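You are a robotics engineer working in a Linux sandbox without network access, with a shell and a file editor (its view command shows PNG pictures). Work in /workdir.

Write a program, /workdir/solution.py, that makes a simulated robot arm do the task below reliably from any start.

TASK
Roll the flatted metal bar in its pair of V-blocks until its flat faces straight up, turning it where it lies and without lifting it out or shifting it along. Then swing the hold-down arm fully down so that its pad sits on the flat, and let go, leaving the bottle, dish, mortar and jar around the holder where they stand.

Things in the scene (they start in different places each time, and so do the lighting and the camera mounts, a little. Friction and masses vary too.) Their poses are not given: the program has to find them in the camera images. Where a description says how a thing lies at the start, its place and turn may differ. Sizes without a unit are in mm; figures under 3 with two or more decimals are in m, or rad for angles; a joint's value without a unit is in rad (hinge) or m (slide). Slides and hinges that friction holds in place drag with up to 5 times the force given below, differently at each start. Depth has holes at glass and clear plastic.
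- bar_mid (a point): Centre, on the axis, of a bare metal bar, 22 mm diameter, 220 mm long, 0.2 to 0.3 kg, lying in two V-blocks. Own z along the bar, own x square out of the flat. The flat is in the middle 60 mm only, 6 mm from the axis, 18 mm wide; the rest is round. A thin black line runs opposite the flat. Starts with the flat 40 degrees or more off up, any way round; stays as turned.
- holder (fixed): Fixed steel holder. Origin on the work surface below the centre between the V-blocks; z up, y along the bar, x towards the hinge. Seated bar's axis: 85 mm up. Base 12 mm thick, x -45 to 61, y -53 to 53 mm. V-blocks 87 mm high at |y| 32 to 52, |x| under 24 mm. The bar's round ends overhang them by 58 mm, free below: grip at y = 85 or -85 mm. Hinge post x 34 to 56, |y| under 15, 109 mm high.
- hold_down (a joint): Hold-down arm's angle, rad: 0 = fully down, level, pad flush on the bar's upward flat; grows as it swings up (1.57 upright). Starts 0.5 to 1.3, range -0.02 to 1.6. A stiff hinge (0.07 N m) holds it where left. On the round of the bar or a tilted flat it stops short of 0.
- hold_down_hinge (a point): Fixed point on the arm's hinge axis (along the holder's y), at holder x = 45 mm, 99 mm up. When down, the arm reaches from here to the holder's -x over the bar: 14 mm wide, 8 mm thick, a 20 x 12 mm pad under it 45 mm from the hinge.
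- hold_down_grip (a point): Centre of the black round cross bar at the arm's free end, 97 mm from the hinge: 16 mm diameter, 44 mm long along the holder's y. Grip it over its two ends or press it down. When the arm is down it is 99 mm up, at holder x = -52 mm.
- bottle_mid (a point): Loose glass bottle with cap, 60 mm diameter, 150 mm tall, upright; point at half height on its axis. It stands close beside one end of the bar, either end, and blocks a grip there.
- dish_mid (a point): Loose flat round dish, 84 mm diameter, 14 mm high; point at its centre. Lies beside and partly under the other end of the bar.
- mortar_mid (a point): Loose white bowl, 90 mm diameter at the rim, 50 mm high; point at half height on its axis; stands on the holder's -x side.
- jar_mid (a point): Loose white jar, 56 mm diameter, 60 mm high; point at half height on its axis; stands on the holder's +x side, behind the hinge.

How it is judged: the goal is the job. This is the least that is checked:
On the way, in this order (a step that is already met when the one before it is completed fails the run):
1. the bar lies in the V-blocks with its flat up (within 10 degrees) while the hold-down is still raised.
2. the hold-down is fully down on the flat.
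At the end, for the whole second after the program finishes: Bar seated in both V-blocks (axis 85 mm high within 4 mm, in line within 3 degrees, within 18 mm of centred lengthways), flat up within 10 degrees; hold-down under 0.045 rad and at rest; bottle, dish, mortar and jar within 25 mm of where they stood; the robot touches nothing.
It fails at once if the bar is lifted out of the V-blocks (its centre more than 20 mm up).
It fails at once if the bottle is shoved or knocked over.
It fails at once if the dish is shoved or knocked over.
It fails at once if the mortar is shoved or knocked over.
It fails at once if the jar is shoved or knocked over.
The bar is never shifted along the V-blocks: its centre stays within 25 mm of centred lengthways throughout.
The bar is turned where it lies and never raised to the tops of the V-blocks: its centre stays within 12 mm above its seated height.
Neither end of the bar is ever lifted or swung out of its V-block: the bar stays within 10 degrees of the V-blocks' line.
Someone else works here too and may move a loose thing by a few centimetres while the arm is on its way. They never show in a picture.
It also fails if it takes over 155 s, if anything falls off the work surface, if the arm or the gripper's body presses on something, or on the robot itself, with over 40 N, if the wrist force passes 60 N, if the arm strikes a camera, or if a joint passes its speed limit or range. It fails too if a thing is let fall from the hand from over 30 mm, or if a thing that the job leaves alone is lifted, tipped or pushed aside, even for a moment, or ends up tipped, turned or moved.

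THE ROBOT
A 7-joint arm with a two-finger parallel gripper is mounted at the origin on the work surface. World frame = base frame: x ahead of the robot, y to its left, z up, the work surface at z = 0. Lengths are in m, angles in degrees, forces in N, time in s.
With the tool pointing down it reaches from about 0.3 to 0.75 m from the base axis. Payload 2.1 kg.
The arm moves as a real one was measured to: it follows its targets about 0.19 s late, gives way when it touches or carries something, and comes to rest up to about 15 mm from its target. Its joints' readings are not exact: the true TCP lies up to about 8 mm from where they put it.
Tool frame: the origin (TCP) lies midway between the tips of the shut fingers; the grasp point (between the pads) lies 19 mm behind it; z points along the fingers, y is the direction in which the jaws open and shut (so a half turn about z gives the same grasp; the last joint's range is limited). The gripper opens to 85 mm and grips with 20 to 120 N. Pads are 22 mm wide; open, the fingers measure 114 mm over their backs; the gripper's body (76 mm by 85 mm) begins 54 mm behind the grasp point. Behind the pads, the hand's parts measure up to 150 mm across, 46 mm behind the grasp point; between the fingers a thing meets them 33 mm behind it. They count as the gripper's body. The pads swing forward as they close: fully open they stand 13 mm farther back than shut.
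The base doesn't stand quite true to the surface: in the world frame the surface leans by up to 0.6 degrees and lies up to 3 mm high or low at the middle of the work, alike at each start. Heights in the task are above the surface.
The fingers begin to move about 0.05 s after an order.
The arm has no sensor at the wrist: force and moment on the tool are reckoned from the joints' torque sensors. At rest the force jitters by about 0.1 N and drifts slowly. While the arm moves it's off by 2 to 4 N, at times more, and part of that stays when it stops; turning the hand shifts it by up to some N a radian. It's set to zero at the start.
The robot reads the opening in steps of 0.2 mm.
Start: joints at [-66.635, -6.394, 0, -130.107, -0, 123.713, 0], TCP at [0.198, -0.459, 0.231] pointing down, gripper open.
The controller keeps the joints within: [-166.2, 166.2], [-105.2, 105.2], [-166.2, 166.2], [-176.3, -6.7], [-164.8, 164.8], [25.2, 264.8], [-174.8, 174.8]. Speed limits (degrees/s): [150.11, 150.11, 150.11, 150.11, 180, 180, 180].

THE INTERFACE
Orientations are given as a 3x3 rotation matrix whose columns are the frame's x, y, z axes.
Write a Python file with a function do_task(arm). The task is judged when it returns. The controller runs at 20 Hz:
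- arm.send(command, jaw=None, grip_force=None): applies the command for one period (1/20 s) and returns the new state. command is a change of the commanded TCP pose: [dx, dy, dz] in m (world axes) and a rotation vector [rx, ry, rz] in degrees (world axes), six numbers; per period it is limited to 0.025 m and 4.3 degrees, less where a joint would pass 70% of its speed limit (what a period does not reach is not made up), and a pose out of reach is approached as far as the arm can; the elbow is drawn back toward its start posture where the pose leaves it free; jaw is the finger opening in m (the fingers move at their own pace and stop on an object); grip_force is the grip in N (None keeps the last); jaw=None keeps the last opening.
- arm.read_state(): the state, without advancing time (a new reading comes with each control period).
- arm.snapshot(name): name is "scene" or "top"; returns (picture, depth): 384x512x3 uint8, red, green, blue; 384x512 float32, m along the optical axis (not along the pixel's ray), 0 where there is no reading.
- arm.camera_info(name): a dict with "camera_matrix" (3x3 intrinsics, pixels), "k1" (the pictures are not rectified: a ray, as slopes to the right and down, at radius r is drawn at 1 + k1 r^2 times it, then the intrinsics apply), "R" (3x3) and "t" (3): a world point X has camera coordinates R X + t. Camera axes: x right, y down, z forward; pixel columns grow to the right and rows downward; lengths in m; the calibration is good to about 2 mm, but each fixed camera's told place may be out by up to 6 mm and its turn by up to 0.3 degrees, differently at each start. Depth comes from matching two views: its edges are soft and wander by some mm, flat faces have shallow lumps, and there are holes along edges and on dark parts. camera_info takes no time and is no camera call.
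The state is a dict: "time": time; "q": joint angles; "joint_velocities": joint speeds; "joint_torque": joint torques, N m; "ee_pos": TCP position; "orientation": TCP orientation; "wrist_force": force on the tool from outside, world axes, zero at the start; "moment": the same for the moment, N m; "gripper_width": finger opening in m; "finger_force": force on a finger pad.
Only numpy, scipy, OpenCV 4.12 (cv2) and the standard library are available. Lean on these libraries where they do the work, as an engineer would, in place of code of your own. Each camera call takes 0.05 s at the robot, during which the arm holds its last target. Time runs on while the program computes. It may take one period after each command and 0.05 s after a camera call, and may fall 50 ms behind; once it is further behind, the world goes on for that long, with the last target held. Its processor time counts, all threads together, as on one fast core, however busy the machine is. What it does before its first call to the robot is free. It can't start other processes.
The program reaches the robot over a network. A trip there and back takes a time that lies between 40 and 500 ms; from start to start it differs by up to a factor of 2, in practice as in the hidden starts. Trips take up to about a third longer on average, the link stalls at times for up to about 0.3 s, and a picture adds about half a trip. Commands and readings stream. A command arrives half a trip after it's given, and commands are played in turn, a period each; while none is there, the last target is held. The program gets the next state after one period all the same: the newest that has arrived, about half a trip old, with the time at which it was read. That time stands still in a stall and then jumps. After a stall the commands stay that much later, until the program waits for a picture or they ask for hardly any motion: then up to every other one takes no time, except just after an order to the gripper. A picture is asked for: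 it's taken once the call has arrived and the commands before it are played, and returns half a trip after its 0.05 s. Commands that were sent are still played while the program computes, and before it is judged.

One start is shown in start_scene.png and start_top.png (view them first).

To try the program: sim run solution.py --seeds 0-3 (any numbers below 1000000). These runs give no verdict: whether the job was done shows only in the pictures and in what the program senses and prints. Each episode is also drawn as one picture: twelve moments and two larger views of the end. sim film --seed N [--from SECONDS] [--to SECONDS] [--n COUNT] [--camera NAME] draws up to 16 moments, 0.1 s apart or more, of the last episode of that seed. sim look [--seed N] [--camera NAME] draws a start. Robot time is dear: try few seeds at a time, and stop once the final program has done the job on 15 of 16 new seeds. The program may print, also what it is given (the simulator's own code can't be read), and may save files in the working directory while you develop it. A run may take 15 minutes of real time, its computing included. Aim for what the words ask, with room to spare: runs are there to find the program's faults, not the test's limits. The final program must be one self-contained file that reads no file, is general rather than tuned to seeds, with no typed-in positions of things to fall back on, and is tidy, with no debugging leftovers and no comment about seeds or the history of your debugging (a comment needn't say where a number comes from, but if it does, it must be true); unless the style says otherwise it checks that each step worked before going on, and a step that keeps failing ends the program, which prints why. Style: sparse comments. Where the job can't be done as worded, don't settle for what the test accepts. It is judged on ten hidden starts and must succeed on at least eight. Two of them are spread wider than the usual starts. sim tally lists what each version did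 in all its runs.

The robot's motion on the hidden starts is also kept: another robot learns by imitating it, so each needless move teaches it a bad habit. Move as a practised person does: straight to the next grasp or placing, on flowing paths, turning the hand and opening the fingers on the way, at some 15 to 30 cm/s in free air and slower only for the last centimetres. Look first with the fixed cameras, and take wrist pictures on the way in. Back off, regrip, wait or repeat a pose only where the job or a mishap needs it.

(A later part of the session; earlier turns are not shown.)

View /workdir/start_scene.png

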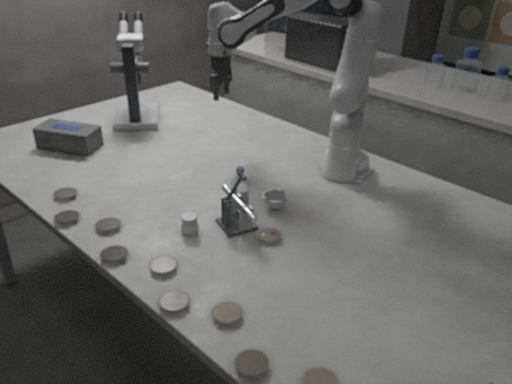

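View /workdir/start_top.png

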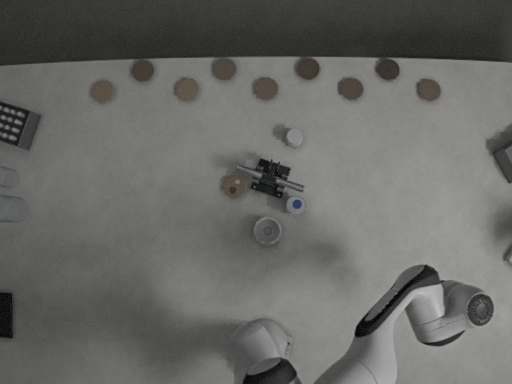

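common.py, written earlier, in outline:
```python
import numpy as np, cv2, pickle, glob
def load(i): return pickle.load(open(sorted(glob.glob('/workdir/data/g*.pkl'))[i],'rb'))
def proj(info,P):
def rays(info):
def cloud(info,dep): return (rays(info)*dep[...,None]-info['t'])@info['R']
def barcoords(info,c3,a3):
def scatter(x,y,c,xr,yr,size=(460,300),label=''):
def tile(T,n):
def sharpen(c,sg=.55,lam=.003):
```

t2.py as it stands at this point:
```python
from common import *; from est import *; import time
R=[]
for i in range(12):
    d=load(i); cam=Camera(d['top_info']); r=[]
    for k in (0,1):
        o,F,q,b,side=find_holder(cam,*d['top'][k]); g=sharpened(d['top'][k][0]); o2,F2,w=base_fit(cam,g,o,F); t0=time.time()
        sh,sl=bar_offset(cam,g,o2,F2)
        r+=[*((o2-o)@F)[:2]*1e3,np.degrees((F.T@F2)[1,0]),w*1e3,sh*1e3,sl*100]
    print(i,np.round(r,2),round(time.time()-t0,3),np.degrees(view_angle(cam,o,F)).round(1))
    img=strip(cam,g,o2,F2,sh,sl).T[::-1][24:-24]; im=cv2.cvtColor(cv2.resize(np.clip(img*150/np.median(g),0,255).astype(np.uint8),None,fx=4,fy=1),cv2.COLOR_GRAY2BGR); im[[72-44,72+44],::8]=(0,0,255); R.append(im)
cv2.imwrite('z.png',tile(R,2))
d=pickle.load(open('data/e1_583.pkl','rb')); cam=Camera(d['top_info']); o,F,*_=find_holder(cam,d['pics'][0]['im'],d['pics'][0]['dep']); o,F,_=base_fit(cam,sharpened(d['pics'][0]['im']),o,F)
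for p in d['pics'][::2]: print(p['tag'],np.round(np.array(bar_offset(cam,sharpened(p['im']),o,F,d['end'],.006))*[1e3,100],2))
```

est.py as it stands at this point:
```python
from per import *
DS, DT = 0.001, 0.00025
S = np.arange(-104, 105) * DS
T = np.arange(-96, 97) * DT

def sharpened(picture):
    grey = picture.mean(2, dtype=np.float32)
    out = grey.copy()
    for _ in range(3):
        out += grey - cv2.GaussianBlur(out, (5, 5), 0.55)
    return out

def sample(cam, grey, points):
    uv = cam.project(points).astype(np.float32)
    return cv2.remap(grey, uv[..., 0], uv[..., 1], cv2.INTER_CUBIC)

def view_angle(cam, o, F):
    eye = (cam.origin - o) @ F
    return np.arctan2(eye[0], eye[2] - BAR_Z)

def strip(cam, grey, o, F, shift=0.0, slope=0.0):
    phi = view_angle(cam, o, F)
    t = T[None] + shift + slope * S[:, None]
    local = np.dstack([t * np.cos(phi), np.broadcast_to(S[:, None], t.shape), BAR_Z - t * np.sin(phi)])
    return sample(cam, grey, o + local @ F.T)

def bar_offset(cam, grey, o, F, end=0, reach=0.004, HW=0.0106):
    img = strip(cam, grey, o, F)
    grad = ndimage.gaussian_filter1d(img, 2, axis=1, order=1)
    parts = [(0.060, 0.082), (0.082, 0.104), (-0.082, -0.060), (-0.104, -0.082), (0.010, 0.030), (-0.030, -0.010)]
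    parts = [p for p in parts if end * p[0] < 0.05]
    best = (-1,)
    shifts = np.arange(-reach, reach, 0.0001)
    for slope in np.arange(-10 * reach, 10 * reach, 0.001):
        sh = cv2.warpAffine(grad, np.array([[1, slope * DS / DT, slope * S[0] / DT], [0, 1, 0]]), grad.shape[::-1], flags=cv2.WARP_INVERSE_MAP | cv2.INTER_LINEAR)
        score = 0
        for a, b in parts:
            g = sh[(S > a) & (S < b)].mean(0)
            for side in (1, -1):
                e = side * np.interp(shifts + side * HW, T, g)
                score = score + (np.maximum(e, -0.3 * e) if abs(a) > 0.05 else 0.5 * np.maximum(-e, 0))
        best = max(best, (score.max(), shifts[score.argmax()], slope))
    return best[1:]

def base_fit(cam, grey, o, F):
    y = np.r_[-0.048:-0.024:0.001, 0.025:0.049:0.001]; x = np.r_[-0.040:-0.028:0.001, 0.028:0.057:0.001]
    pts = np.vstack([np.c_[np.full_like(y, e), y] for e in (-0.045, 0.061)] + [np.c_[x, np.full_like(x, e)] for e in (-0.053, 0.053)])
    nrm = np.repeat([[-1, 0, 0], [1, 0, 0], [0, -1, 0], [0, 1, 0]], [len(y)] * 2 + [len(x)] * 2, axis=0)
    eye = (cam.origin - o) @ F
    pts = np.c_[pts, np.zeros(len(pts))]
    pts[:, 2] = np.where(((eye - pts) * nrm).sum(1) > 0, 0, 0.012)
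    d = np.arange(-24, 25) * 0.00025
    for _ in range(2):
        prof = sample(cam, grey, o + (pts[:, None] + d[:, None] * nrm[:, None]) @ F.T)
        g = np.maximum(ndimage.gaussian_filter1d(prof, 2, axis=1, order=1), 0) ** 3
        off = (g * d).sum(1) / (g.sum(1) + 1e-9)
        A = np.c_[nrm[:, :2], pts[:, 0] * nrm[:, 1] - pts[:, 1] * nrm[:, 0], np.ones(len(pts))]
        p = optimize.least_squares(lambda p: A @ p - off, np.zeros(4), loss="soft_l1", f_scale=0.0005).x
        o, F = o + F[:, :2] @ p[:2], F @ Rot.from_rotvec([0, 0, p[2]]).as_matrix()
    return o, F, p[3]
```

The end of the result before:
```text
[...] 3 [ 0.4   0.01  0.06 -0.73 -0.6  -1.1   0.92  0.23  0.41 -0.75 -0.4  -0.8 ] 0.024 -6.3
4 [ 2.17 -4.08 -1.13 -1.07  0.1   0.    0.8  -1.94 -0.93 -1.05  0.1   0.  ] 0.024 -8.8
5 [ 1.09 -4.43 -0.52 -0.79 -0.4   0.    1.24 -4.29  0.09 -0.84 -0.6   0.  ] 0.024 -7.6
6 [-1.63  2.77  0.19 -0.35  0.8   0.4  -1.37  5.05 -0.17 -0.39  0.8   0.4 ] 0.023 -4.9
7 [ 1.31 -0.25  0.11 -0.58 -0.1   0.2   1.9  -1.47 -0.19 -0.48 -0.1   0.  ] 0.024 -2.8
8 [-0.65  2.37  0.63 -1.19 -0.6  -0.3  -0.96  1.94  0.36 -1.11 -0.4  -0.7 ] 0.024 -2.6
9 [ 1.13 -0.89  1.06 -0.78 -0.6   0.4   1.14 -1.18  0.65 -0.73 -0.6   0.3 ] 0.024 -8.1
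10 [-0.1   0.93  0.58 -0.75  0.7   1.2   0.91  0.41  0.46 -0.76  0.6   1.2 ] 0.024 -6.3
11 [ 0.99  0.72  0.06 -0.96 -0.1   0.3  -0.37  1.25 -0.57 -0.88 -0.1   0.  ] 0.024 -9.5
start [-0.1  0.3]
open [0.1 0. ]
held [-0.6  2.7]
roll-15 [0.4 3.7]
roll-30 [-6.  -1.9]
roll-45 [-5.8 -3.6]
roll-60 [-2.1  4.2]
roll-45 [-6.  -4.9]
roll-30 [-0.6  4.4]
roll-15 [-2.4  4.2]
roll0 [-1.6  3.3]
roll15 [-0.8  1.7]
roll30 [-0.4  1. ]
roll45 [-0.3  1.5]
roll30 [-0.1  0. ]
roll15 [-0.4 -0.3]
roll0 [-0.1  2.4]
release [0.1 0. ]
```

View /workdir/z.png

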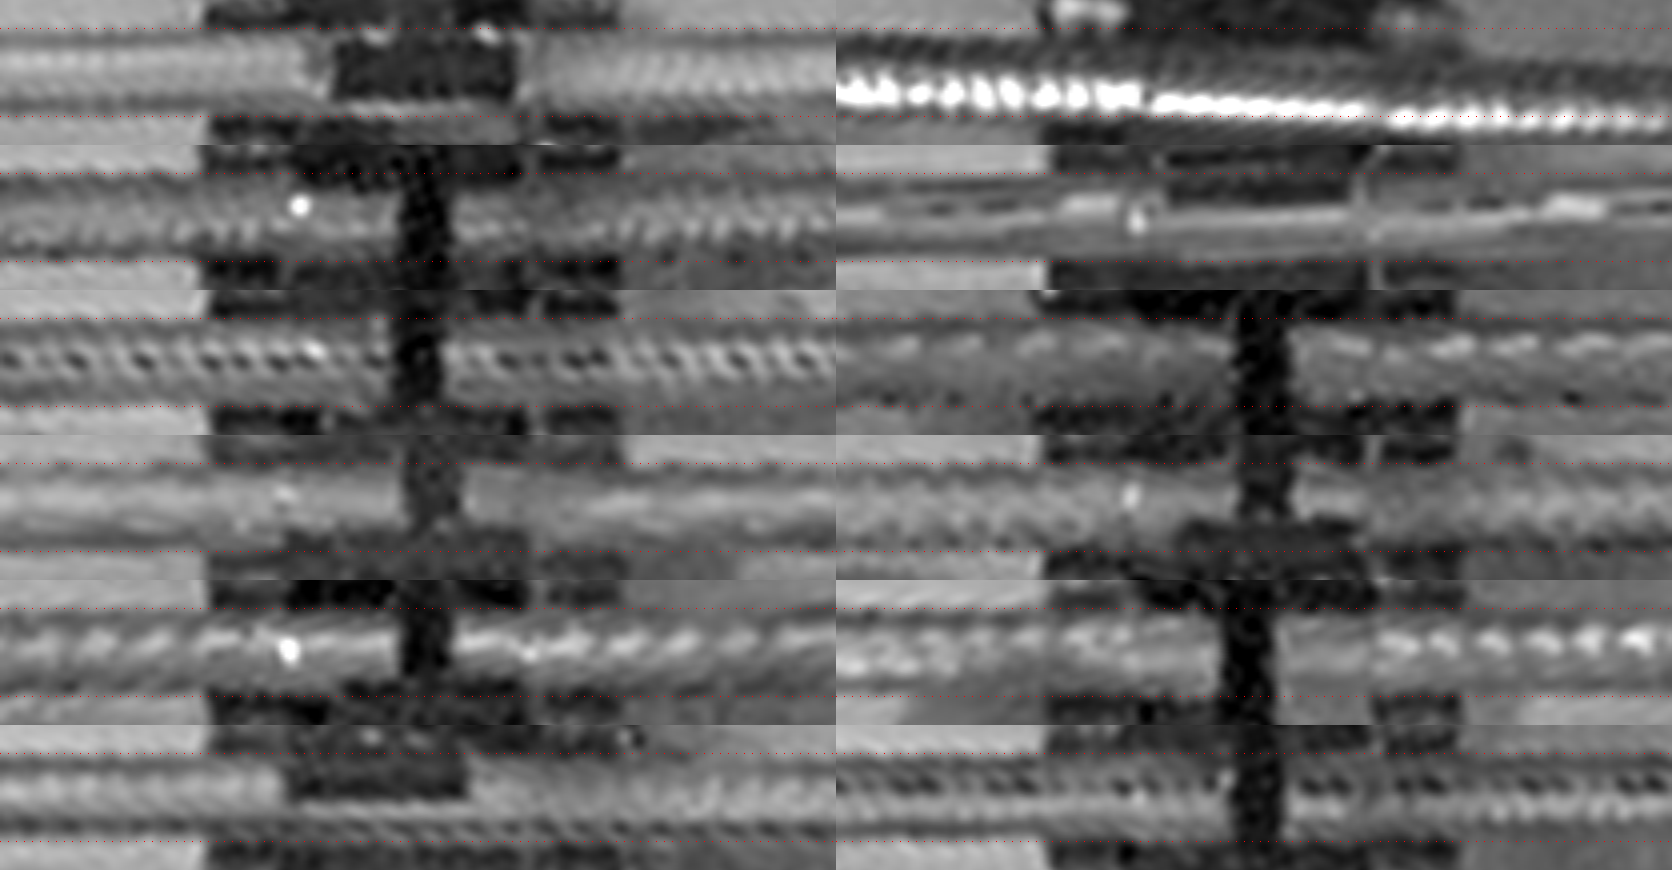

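```bash
cd /workdir; cat > v7.py <<'E'
from common import *; import sys
d=pickle.load(open(sys.argv[1],'rb')); F=d['F']; T=[]
for k in map(int,sys.argv[2:]):
  for p in d['pics'][k:k+2]:
    inf=d[p['cam']+'_info']; u,v=proj(inf,p['st']['ee_pos']).astype(int); im=p['im'][...,::-1]; P=cloud(inf,p['dep'])
    z=cv2.applyColorMap(np.clip((P[...,2]+.02)/.22*255,0,255).astype(np.uint8),cv2.COLORMAP_TURBO); z[p['dep']==0]=0
    for a in (im,z):
        a=cv2.resize(a[v-45:v+35,u-40:u+40],None,fx=6,fy=6,interpolation=cv2.INTER_NEAREST); 
        R=p['st']['orientation'];w=p['st']['gripper_width']
        for sg in (1,-1):
            for x in (-.011,.011):
              for zz in (-.006,-.04):
                q=(proj(inf,p['st']['ee_pos']+R@[x,sg*w/2,zz])-[u-40,v-45]+.5)*6; cv2.circle(a,q.astype(int),2,(0,0,255),-1)
        T.append(a)
cv2.imwrite('z.png',tile(T,4))
E
python3 v7.py data/e1_583.pkl 2 12 34
```

View /workdir/z.png

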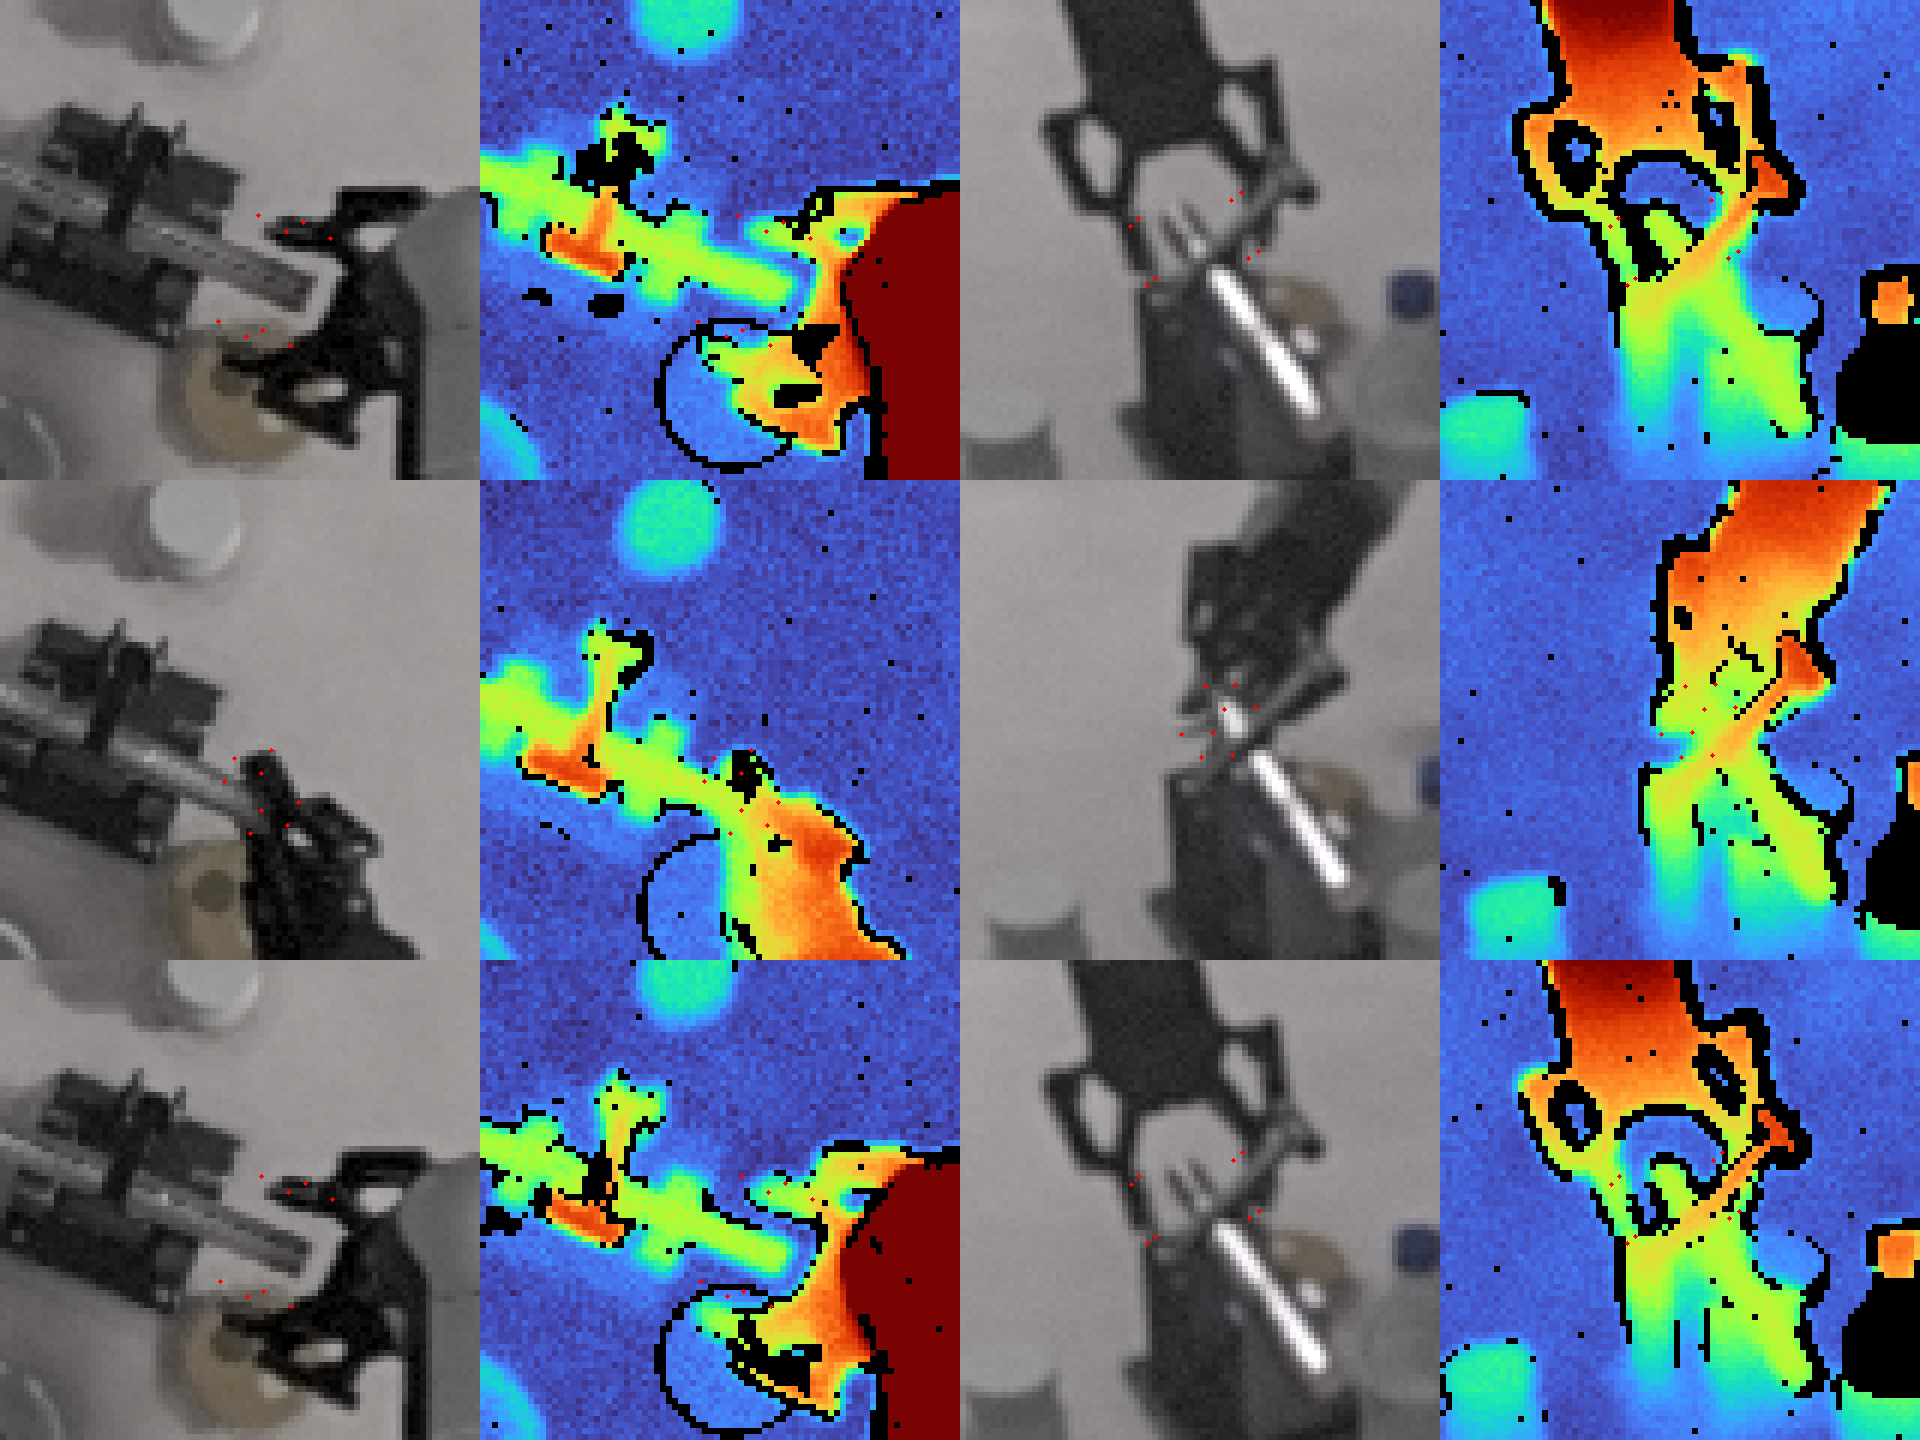

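```bash
cd /workdir; python3 - <<'E'
s=open('est.py').read()
a=s.index('def base_fit')
s=s[:a]+'''def base_fit(cam, grey, o, F):
    runs = [(0, e, y) for e in (-0.045, 0.061) for y in (-0.044, -0.030, 0.030, 0.044)]
    runs += [(0, -0.045, y) for y in (-0.015, 0, 0.015)]
    runs += [(1, e, x) for e in (-0.053, 0.053) for x in (-0.035, 0.036, 0.050)]
    across, along = np.arange(-28, 29) * DT, np.arange(-7, 8) * DS
    for _ in range(3):
        rows, found = [], []
        for axis, edge, place in runs:
            out, side = np.eye(3)[axis] * np.sign(edge), np.eye(3)[1 - axis]
            p = out * abs(edge) + side * place
            p[2] = 0 if ((cam.origin - o) @ F - p) @ out > 0 else 0.012
            profile = sample(cam, grey, o + (p + along[:, None, None] * side + across[:, None] * out) @ F.T).mean(0)
            rise = ndimage.gaussian_filter1d(profile, 3, order=1)
            weight = np.maximum(rise - 0.5 * rise.max(), 0) + 1e-9
            trust = np.sqrt(np.clip(rise.max() / 3, 0, 1))
            rows.append(trust * np.array([out[0], out[1], np.cross(p, out)[2], 1]))
            found.append(trust * (weight @ across) / weight.sum())
        fit = optimize.least_squares(lambda v: np.array(rows) @ v - found, np.zeros(4), loss="cauchy", f_scale=0.0006).x
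        o, F = o + F[:, :2] @ fit[:2], F @ Rot.from_rotvec(UP * fit[2]).as_matrix()
    return o, F, fit[3]
'''
open('est.py','w').write(s)
E
python3 t2.py | head -12
cat >> common.py <<'E'
def curves(x,ys,xr,yr,size=(480,300),label='',marks=()):
    im=scatter([],[],[],xr,yr,size,label); X=lambda a:(a-xr[0])/(xr[1]-xr[0])*size[0]
    for y,c in zip(ys,[(255,0,0),(0,0,255),(0,160,0),(0,200,200),(0,0,0),(200,0,200)]):
        k=np.isfinite(y); cv2.polylines(im,[np.c_[X(x[k]),size[1]-(y[k]-yr[0])/(yr[1]-yr[0])*size[1]].astype(np.int32)],False,c,1,cv2.LINE_AA)
    for m in marks: cv2.line(im,(int(X(m)),size[1]-60),(int(X(m)),size[1]),(255,0,255),2)
    return im
E
cat > t3.py <<'E'
from common import *; from est import *
R=[]
def prof(img): return [img[m].mean(0) for m in (S>.056,S<-.056,(abs(S)>.011)&(abs(S)<.027),(abs(S)>.035)&(abs(S)<.05))]
for i in range(12):
    d=load(i); cam=Camera(d['top_info']); o,F,q,b,side=find_holder(cam,*d['top'][0]); g=sharpened(d['top'][0][0]); o,F,w=base_fit(cam,g,o,F)
    R.append(curves(T*1e3,prof(strip(cam,g,o,F)),(-16,16),(0,190),label='%d q%.2f'%(i,q)))
d=pickle.load(open('data/e1_583.pkl','rb')); cam=Camera(d['top_info']); o,F,*_=find_holder(cam,d['pics'][0]['im'],d['pics'][0]['dep']); o,F,_=base_fit(cam,sharpened(d['pics'][0]['im']),o,F)
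for k in (1,2,16,17):
    p=d['pics'][2*k]; g=sharpened(p['im']); R.append(curves(T*1e3,prof(strip(cam,g,o,F,*bar_offset(cam,g,o,F,-1))),(-16,16),(0,190),label=p['tag']))
cv2.imwrite('z.png',tile(R,4))
E
python3 t3.py
```

View /workdir/z.png

```text
0 [ 0.64 -1.65  1.01 -0.77  0.1   0.    0.56 -4.69  2.01 -0.68  0.2   0.  ] 0.025 -3.7
1 [ 1.57  0.71  0.12 -1.03  3.9   3.9   0.8   0.45 -0.16 -0.98 -0.4   0.2 ] 0.024 -10.3
2 [-0.49 -1.24 -0.33 -1.2  -0.3  -0.3  -0.65 -1.21  0.4  -1.24 -0.4  -0.3 ] 0.024 -7.1
3 [ 0.44  0.09  0.14 -0.79 -0.6  -0.9   0.94  0.26  0.31 -0.86 -0.4  -0.9 ] 0.023 -6.3
4 [ 2.16 -4.33 -1.31 -1.15  0.1  -0.3   0.81 -2.14 -1.08 -1.13  0.1  -0.2 ] 0.025 -8.8
5 [ 1.3  -3.59 -0.4  -1.36 -0.6   0.2   1.41 -3.58  0.16 -1.41 -0.7   0.  ] 0.024 -7.6
6 [-1.35  2.67  0.14 -0.58  0.4   0.3  -1.14  4.86 -0.14 -0.55  0.6   0.5 ] 0.024 -4.9
7 [ 1.43 -0.41 -0.06 -0.74 -0.2   0.    2.12 -1.72 -0.34 -0.73 -0.4  -0.3 ] 0.024 -2.8
8 [-0.65  2.19  0.66 -1.21 -0.6  -0.3  -0.81  1.83  0.37 -1.23 -0.6  -0.8 ] 0.024 -2.6
9 [ 0.97 -0.21  1.21 -1.34 -0.4   0.7   0.96 -1.67  0.55 -1.15 -0.4   0.  ] 0.025 -8.1
10 [ 0.07  0.78  0.54 -1.04  0.6   1.2   1.15  0.43  0.25 -1.13  0.4   0.8 ] 0.024 -6.3
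11 [ 1.    0.66  0.13 -1.09 -0.1   0.3  -0.33  1.49 -0.6  -1.05 -0.1   0.  ] 0.024 -9.5
```

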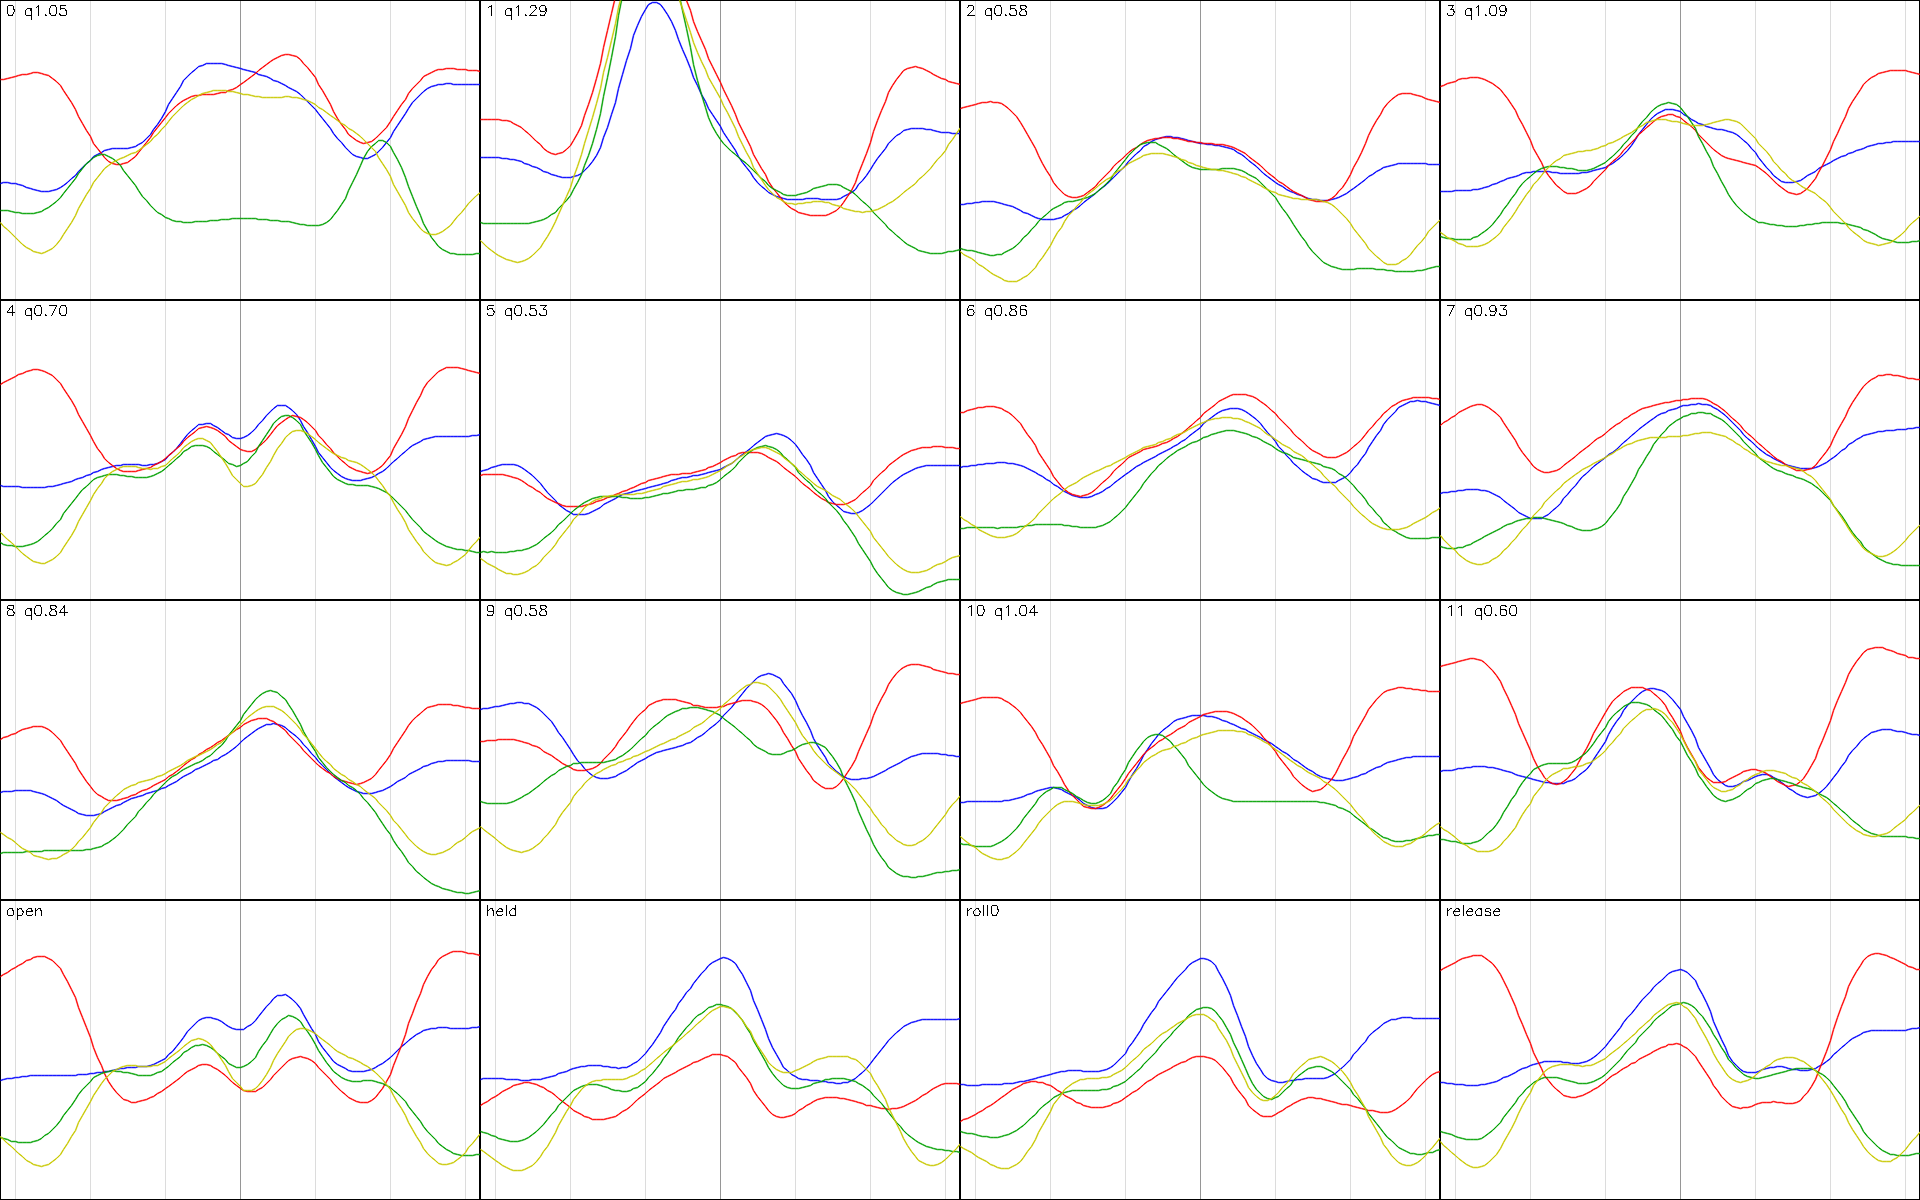

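```bash
cd /workdir; cat > he.py <<'E'
from est import *

def gripper_points(width):
    """Points filling the fingers and the front of the hand, in the tool frame."""
    h = 500 * width
    back = 57.2 - np.sqrt(57.5 ** 2 - (h - 5.6) ** 2)
    inner, outer = np.array([h + 7.6, -44.5 - back]), np.array([h + 25.6, -51 - back])
    knuckle = outer + [13.2, -101.6] - inner + [17.4, 0.5]
    links = [((h + 3.7, -back), (h + 3.7, -40 - back), 7.5, 22), ((h + 8, -20 - back), inner + [2, 0], 8, 18),
             (inner, outer, 12, 24), ((13.2, -101.6), inner, 10, 38), (outer, outer - inner * 0 + (np.array([30.6 + 31, -107.6]) - outer), 11, 16),
             ((0, -88), (0, -125), 76, 60)]
    points = []
    for a, b, thick, wide in links:
        a, b = np.array(a, float), np.array(b, float)
        length = np.linalg.norm(b - a)
        u = (b - a) / length
        s, t, x = np.meshgrid(*(np.linspace(lo, hi, int((hi - lo) / 1.5) + 2) for lo, hi in ((0, length), (-thick / 2, thick / 2), (-wide / 2, wide / 2))))
        shell = (s == 0) | (s == s.max()) | (abs(t) == t.max()) | (abs(x) == x.max())
        s, t, x = s[shell], t[shell], x[shell]
        points.append(np.c_[x, a[0] + s * u[0] + t * u[1], a[1] + s * u[1] - t * u[0]])
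    points = np.vstack(points) / 1000
    return np.vstack([points, points * [1, -1, 1]])

def hand_offset(cam, picture, depth, empty, state, dbg=None):
    """Where the camera sees the fingers, less where the joints put them."""
    local = gripper_points(state["gripper_width"])
    world = state["ee_pos"] + local @ state["orientation"].T
    scale, half, reach = 3, 40, 9
    corner = np.round(cam.project(state["ee_pos"])).astype(int) - half
    window = np.s_[corner[1]:corner[1] + 2 * half, corner[0]:corner[0] + 2 * half]
    uv = cam.project(world) - corner
    def mask(keep):
        out = np.zeros((2 * half * scale,) * 2, np.uint8)
        p = np.clip(np.round((uv[keep] + 0.5) * scale - 0.5).astype(int), 0, len(out) - 1)
        out[p[:, 1], p[:, 0]] = 1
        return cv2.morphologyEx(out, cv2.MORPH_CLOSE, np.ones((3, 3)))
    front, rest = mask(local[:, 2] > -0.06), mask(local[:, 2] <= -0.06)
    ring = cv2.dilate(front, np.ones((13, 13))) & (1 - front) & (1 - cv2.dilate(rest, np.ones((9, 9))))
    inside = front & (ndimage.distance_transform_edt(1 - ring) < 7)
    grey, before = picture.mean(2)[window], empty.mean(2)[window]
    level = np.median(before)
    dark = np.clip((0.42 * level - grey) / (0.15 * level), -1, 1)
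    dark = np.where((before < 0.5 * level) & (dark > 0), 0, dark)
    dark = cv2.resize(dark.astype(np.float32), None, fx=scale, fy=scale)
    m = reach * scale
    template = (inside.astype(np.float32) - ring)[m:-m, m:-m]
    score = cv2.matchTemplate(dark, template, cv2.TM_CCORR) / abs(template).sum()
    _, quality, _, peak = cv2.minMaxLoc(score)
    shift = (np.array(peak) - m) / scale
    range_ = (cam.R @ state["ee_pos"] + cam.t)[2]
    offset = cam.R[:2].T @ (shift * range_ / cam.K[0, 0])
    model = np.full((2 * half, 2 * half), np.inf)
    p = np.clip(np.round(uv + shift).astype(int), 0, 2 * half - 1)
    np.minimum.at(model, (p[:, 1], p[:, 0]), (world + offset) @ cam.R[2] + cam.t[2])
    solid = ndimage.binary_erosion(np.isfinite(model), iterations=1) & (depth[window] > 0)
    gap = (depth[window] - model)[solid]
    gap = gap[abs(gap) < 0.02]
    ray = (state["ee_pos"] - cam.origin) / range_
    if dbg is not None:
        im = cv2.resize(picture[window][..., ::-1], None, fx=6, fy=6, interpolation=cv2.INTER_CUBIC); im=cv2.convertScaleAbs(im,alpha=1.5)
        for mk, c in ((front, (0, 0, 255)), (rest, (0, 255, 0))):
            for k in cv2.findContours(mk, cv2.RETR_LIST, cv2.CHAIN_APPROX_NONE)[0]: cv2.polylines(im, [(k * 2 + shift * 6 + 1).astype(np.int32)], True, c)
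        dbg.append(im)
    return offset + ray * np.median(gap), quality, len(gap)
E
cat > t4.py <<'E'
from common import *; from he import *; import sys,time
d=pickle.load(open(sys.argv[1],'rb')); cam=Camera(d['top_info']); D=[]
for p in [p for p in d['pics'] if p['cam']=='top'][1:int(sys.argv[2])]:
    t=time.time(); e,q,n=hand_offset(cam,p['im'],p['dep'],d['pics'][0]['im'],p['st'],D); print(p['tag'],(e@d['F']*1e3).round(1),round(q,2),n,round(time.time()-t,3))
cv2.imwrite('z.png',tile(D[:12],4))
E
python3 t4.py data/e1_583.pkl 30
```

View /workdir/z.png

```text
open [-7.3 -8.  -7.3] 0.63 267 0.02
held [-7.3 -4.7 -8.3] 0.6 240 0.016
roll-15 [-8.2 -5.1 -8.4] 0.61 255 0.016
roll-30 [-8.7 -5.  -5.5] 0.59 287 0.015
roll-45 [-9.4 -6.3 -4.7] 0.59 432 0.015
roll-60 [-8.9 -7.2 -4.9] 0.62 399 0.016
roll-45 [-8.8 -7.3 -5.4] 0.59 441 0.016
roll-30 [-8.1 -6.  -6.8] 0.6 369 0.016
roll-15 [-8.3 -5.  -7.6] 0.6 211 0.016
roll0 [-8.1 -5.1 -9. ] 0.53 239 0.016
roll15 [-6.2 -5.2 -6.3] 0.6 317 0.016
roll30 [-6.5 -6.  -1.7] 0.58 352 0.016
roll45 [-6.4 -6.  -2.4] 0.61 357 0.016
roll30 [-7.7 -5.5 -3.1] 0.58 344 0.016
roll15 [-7.2 -6.5 -4. ] 0.59 352 0.015
roll0 [-8.3 -5.1 -7.7] 0.59 233 0.015
release [-7.  -8.1 -9.1] 0.64 231 0.015
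```

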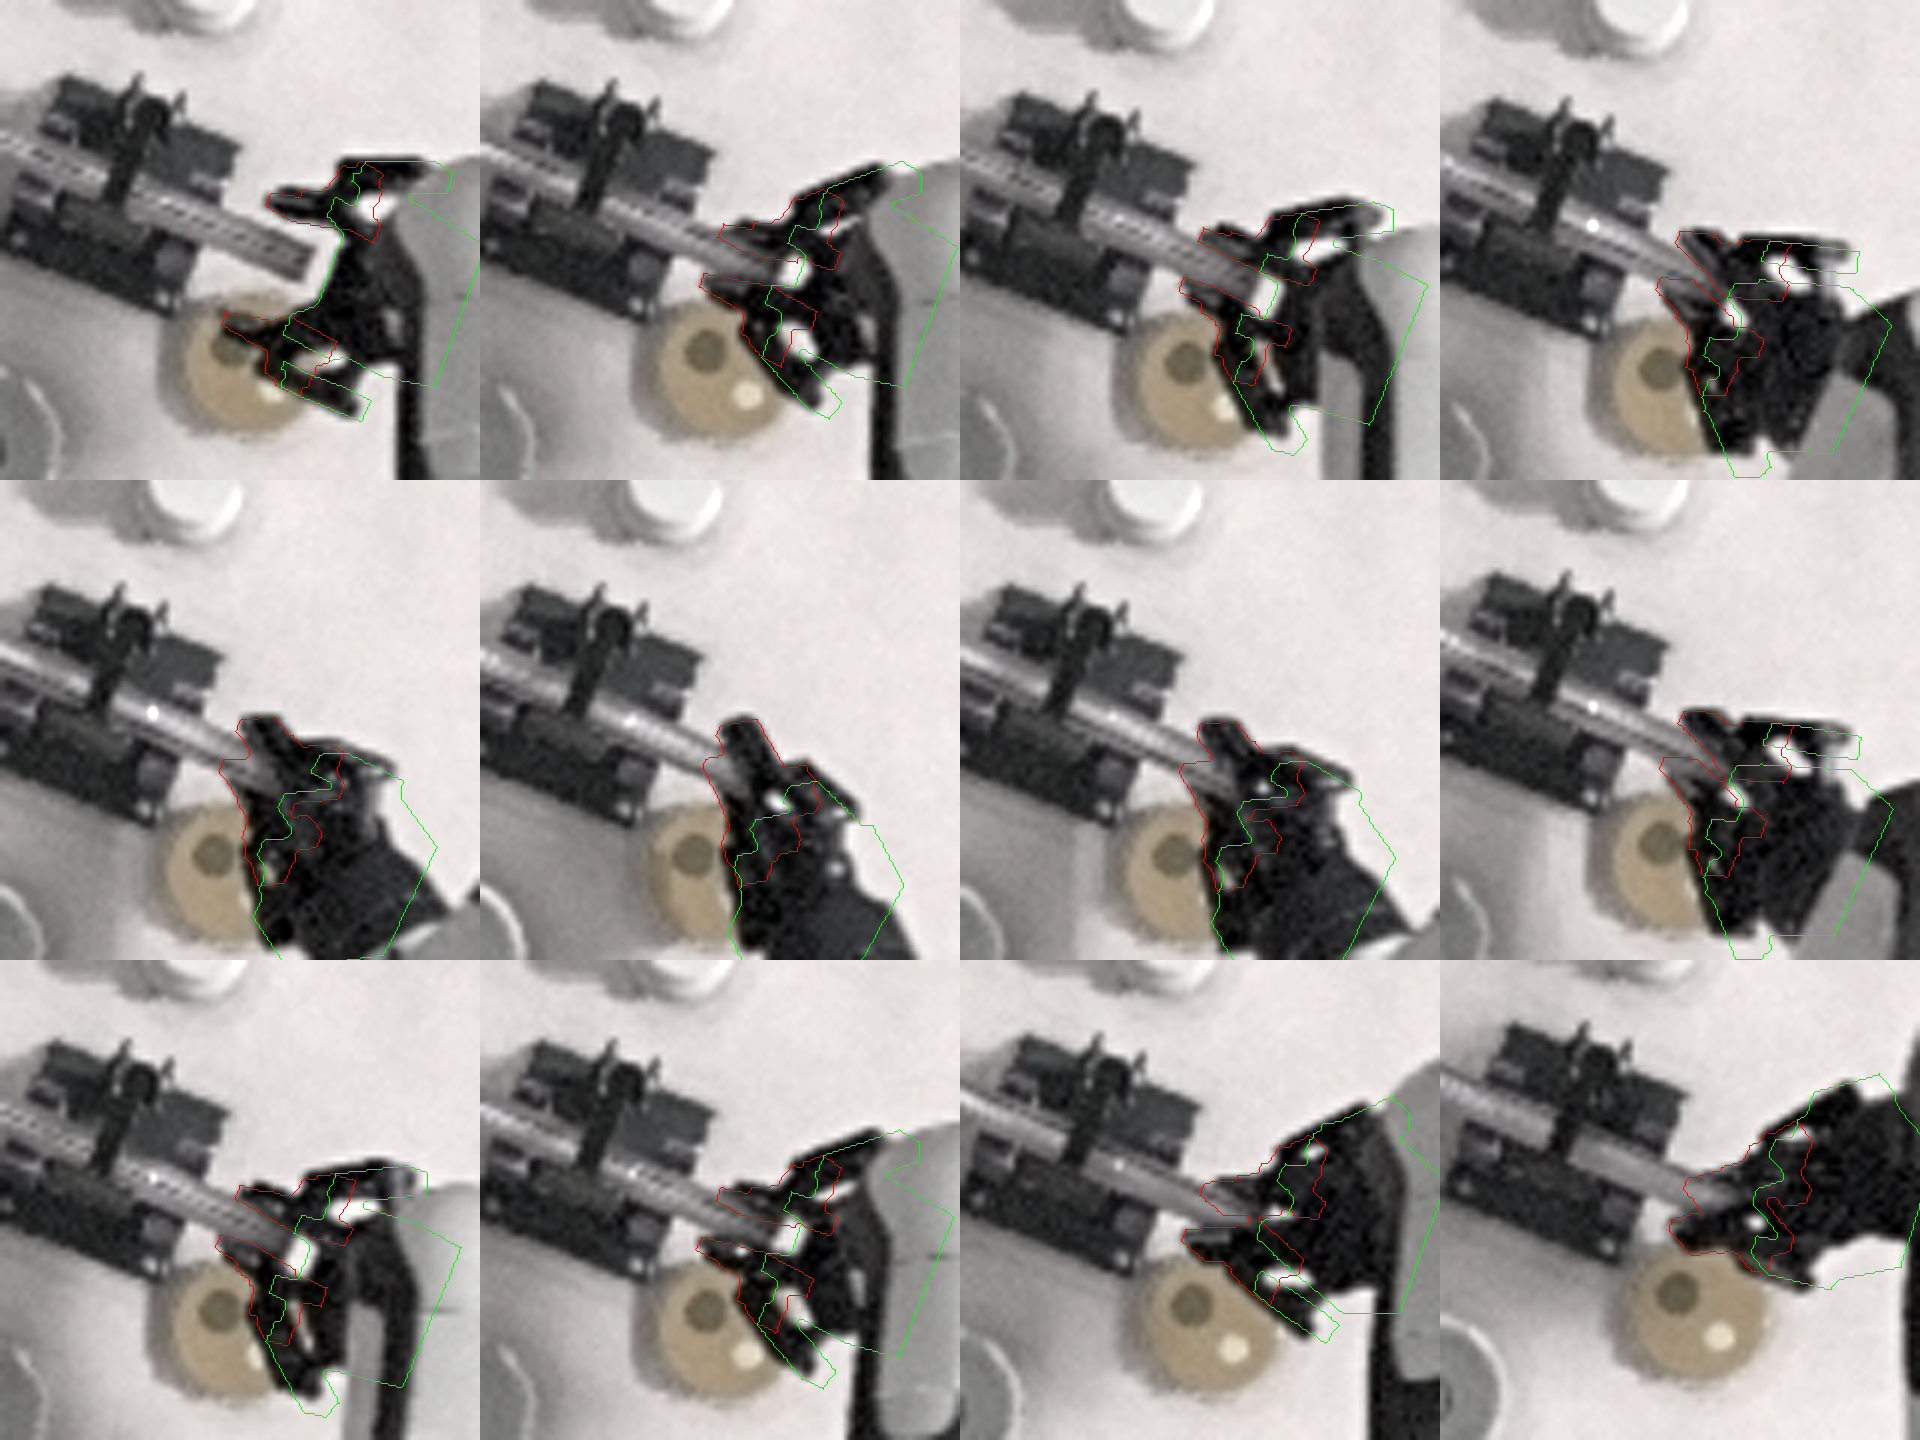

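```bash
cd /workdir; python3 - <<'E'
s=open('he.py').read()
a=s.index("    solid = nd"); b=s.index("    ray = ")
s=s[:a]+'''    hand = np.isfinite(model)
    behind = ndimage.grey_dilation(depth[window], 5)
    behind = np.where(empty_depth[window] > 0, empty_depth[window], empty_depth[window].max())
    soft = cv2.GaussianBlur(np.minimum(model, behind), (0, 0), SG)
    solid = ndimage.binary_erosion(hand) & (depth[window] > 0)
    gap = (depth[window] - soft)[solid]
    gap = gap[abs(gap) < 0.02]
'''+s[b:]
s=s.replace("empty, state,","empty, empty_depth, state,").replace("def gripper_points","SG=0.8\ndef gripper_points")
open('he.py','w').write(s)
E
cat > t4.py <<'E'
from common import *; from he import *; import he,sys,time
d=pickle.load(open(sys.argv[1],'rb')); cam=Camera(d['top_info']); D=[]
for he.SG in (.3,.6,.8,1,1.3):
  r=[hand_offset(cam,p['im'],p['dep'],d['pics'][0]['im'],d['pics'][0]['dep'],p['st'])[0][2]*1e3 for p in [p for p in d['pics'] if p['cam']=='top'][1:]]
  print(he.SG,np.round(r,1),np.std(r))
p=d['pics'][0]; o,F,*_=find_holder(cam,p['im'],p['dep']); L=(cam.cloud(p['dep'])-o)@F; m=(abs(abs(L[...,1])-.085)<.015)&(abs(L[...,0])<.025)&(p['dep']>0)
print([(x,round(np.median(L[m&(abs(L[...,0]*1e3-x)<1.5)][:,2])*1e3)) for x in range(-21,22,3) if (m&(abs(L[...,0]*1e3-x)<1.5)).any()])
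E
python3 t4.py data/e1_583.pkl
```

```text
0.3 [-7.3 -8.4 -8.5 -5.2 -4.6 -4.3 -5.1 -6.7 -7.6 -9.  -6.1 -1.2 -2.1 -2.5
 -3.6 -7.7 -9.3] 2.444738608159033
0.6 [-6.9 -8.8 -9.2 -4.9 -5.4 -4.5 -5.8 -7.1 -8.  -9.3 -6.4 -2.3 -2.2 -3.3
 -3.7 -7.4 -9.9] 2.3729321654877946
0.8 [-6.5 -8.4 -8.4 -4.7 -5.3 -5.  -5.6 -6.7 -7.5 -9.4 -6.3 -2.4 -2.1 -3.2
 -3.9 -7.1 -9.4] 2.2016710023105266
1 [-5.5 -7.8 -8.3 -4.1 -5.5 -5.  -5.4 -5.9 -7.2 -8.4 -6.4 -2.7 -2.4 -3.
 -3.9 -6.3 -9. ] 1.9698537800706324
1.3 [-4.4 -5.9 -7.9 -2.7 -5.5 -4.7 -5.5 -4.7 -6.2 -7.1 -5.9 -2.8 -2.  -3.1
 -4.  -4.9 -7.6] 1.6891953997789817
[(-21, 10), (-18, 1), (-15, 2), (-12, 0), (-9, 1), (-6, 66), (-3, 32), (0, 94), (3, 94), (6, 86), (9, 77), (12, 67), (15, 54), (18, 43), (21, 34)]
```

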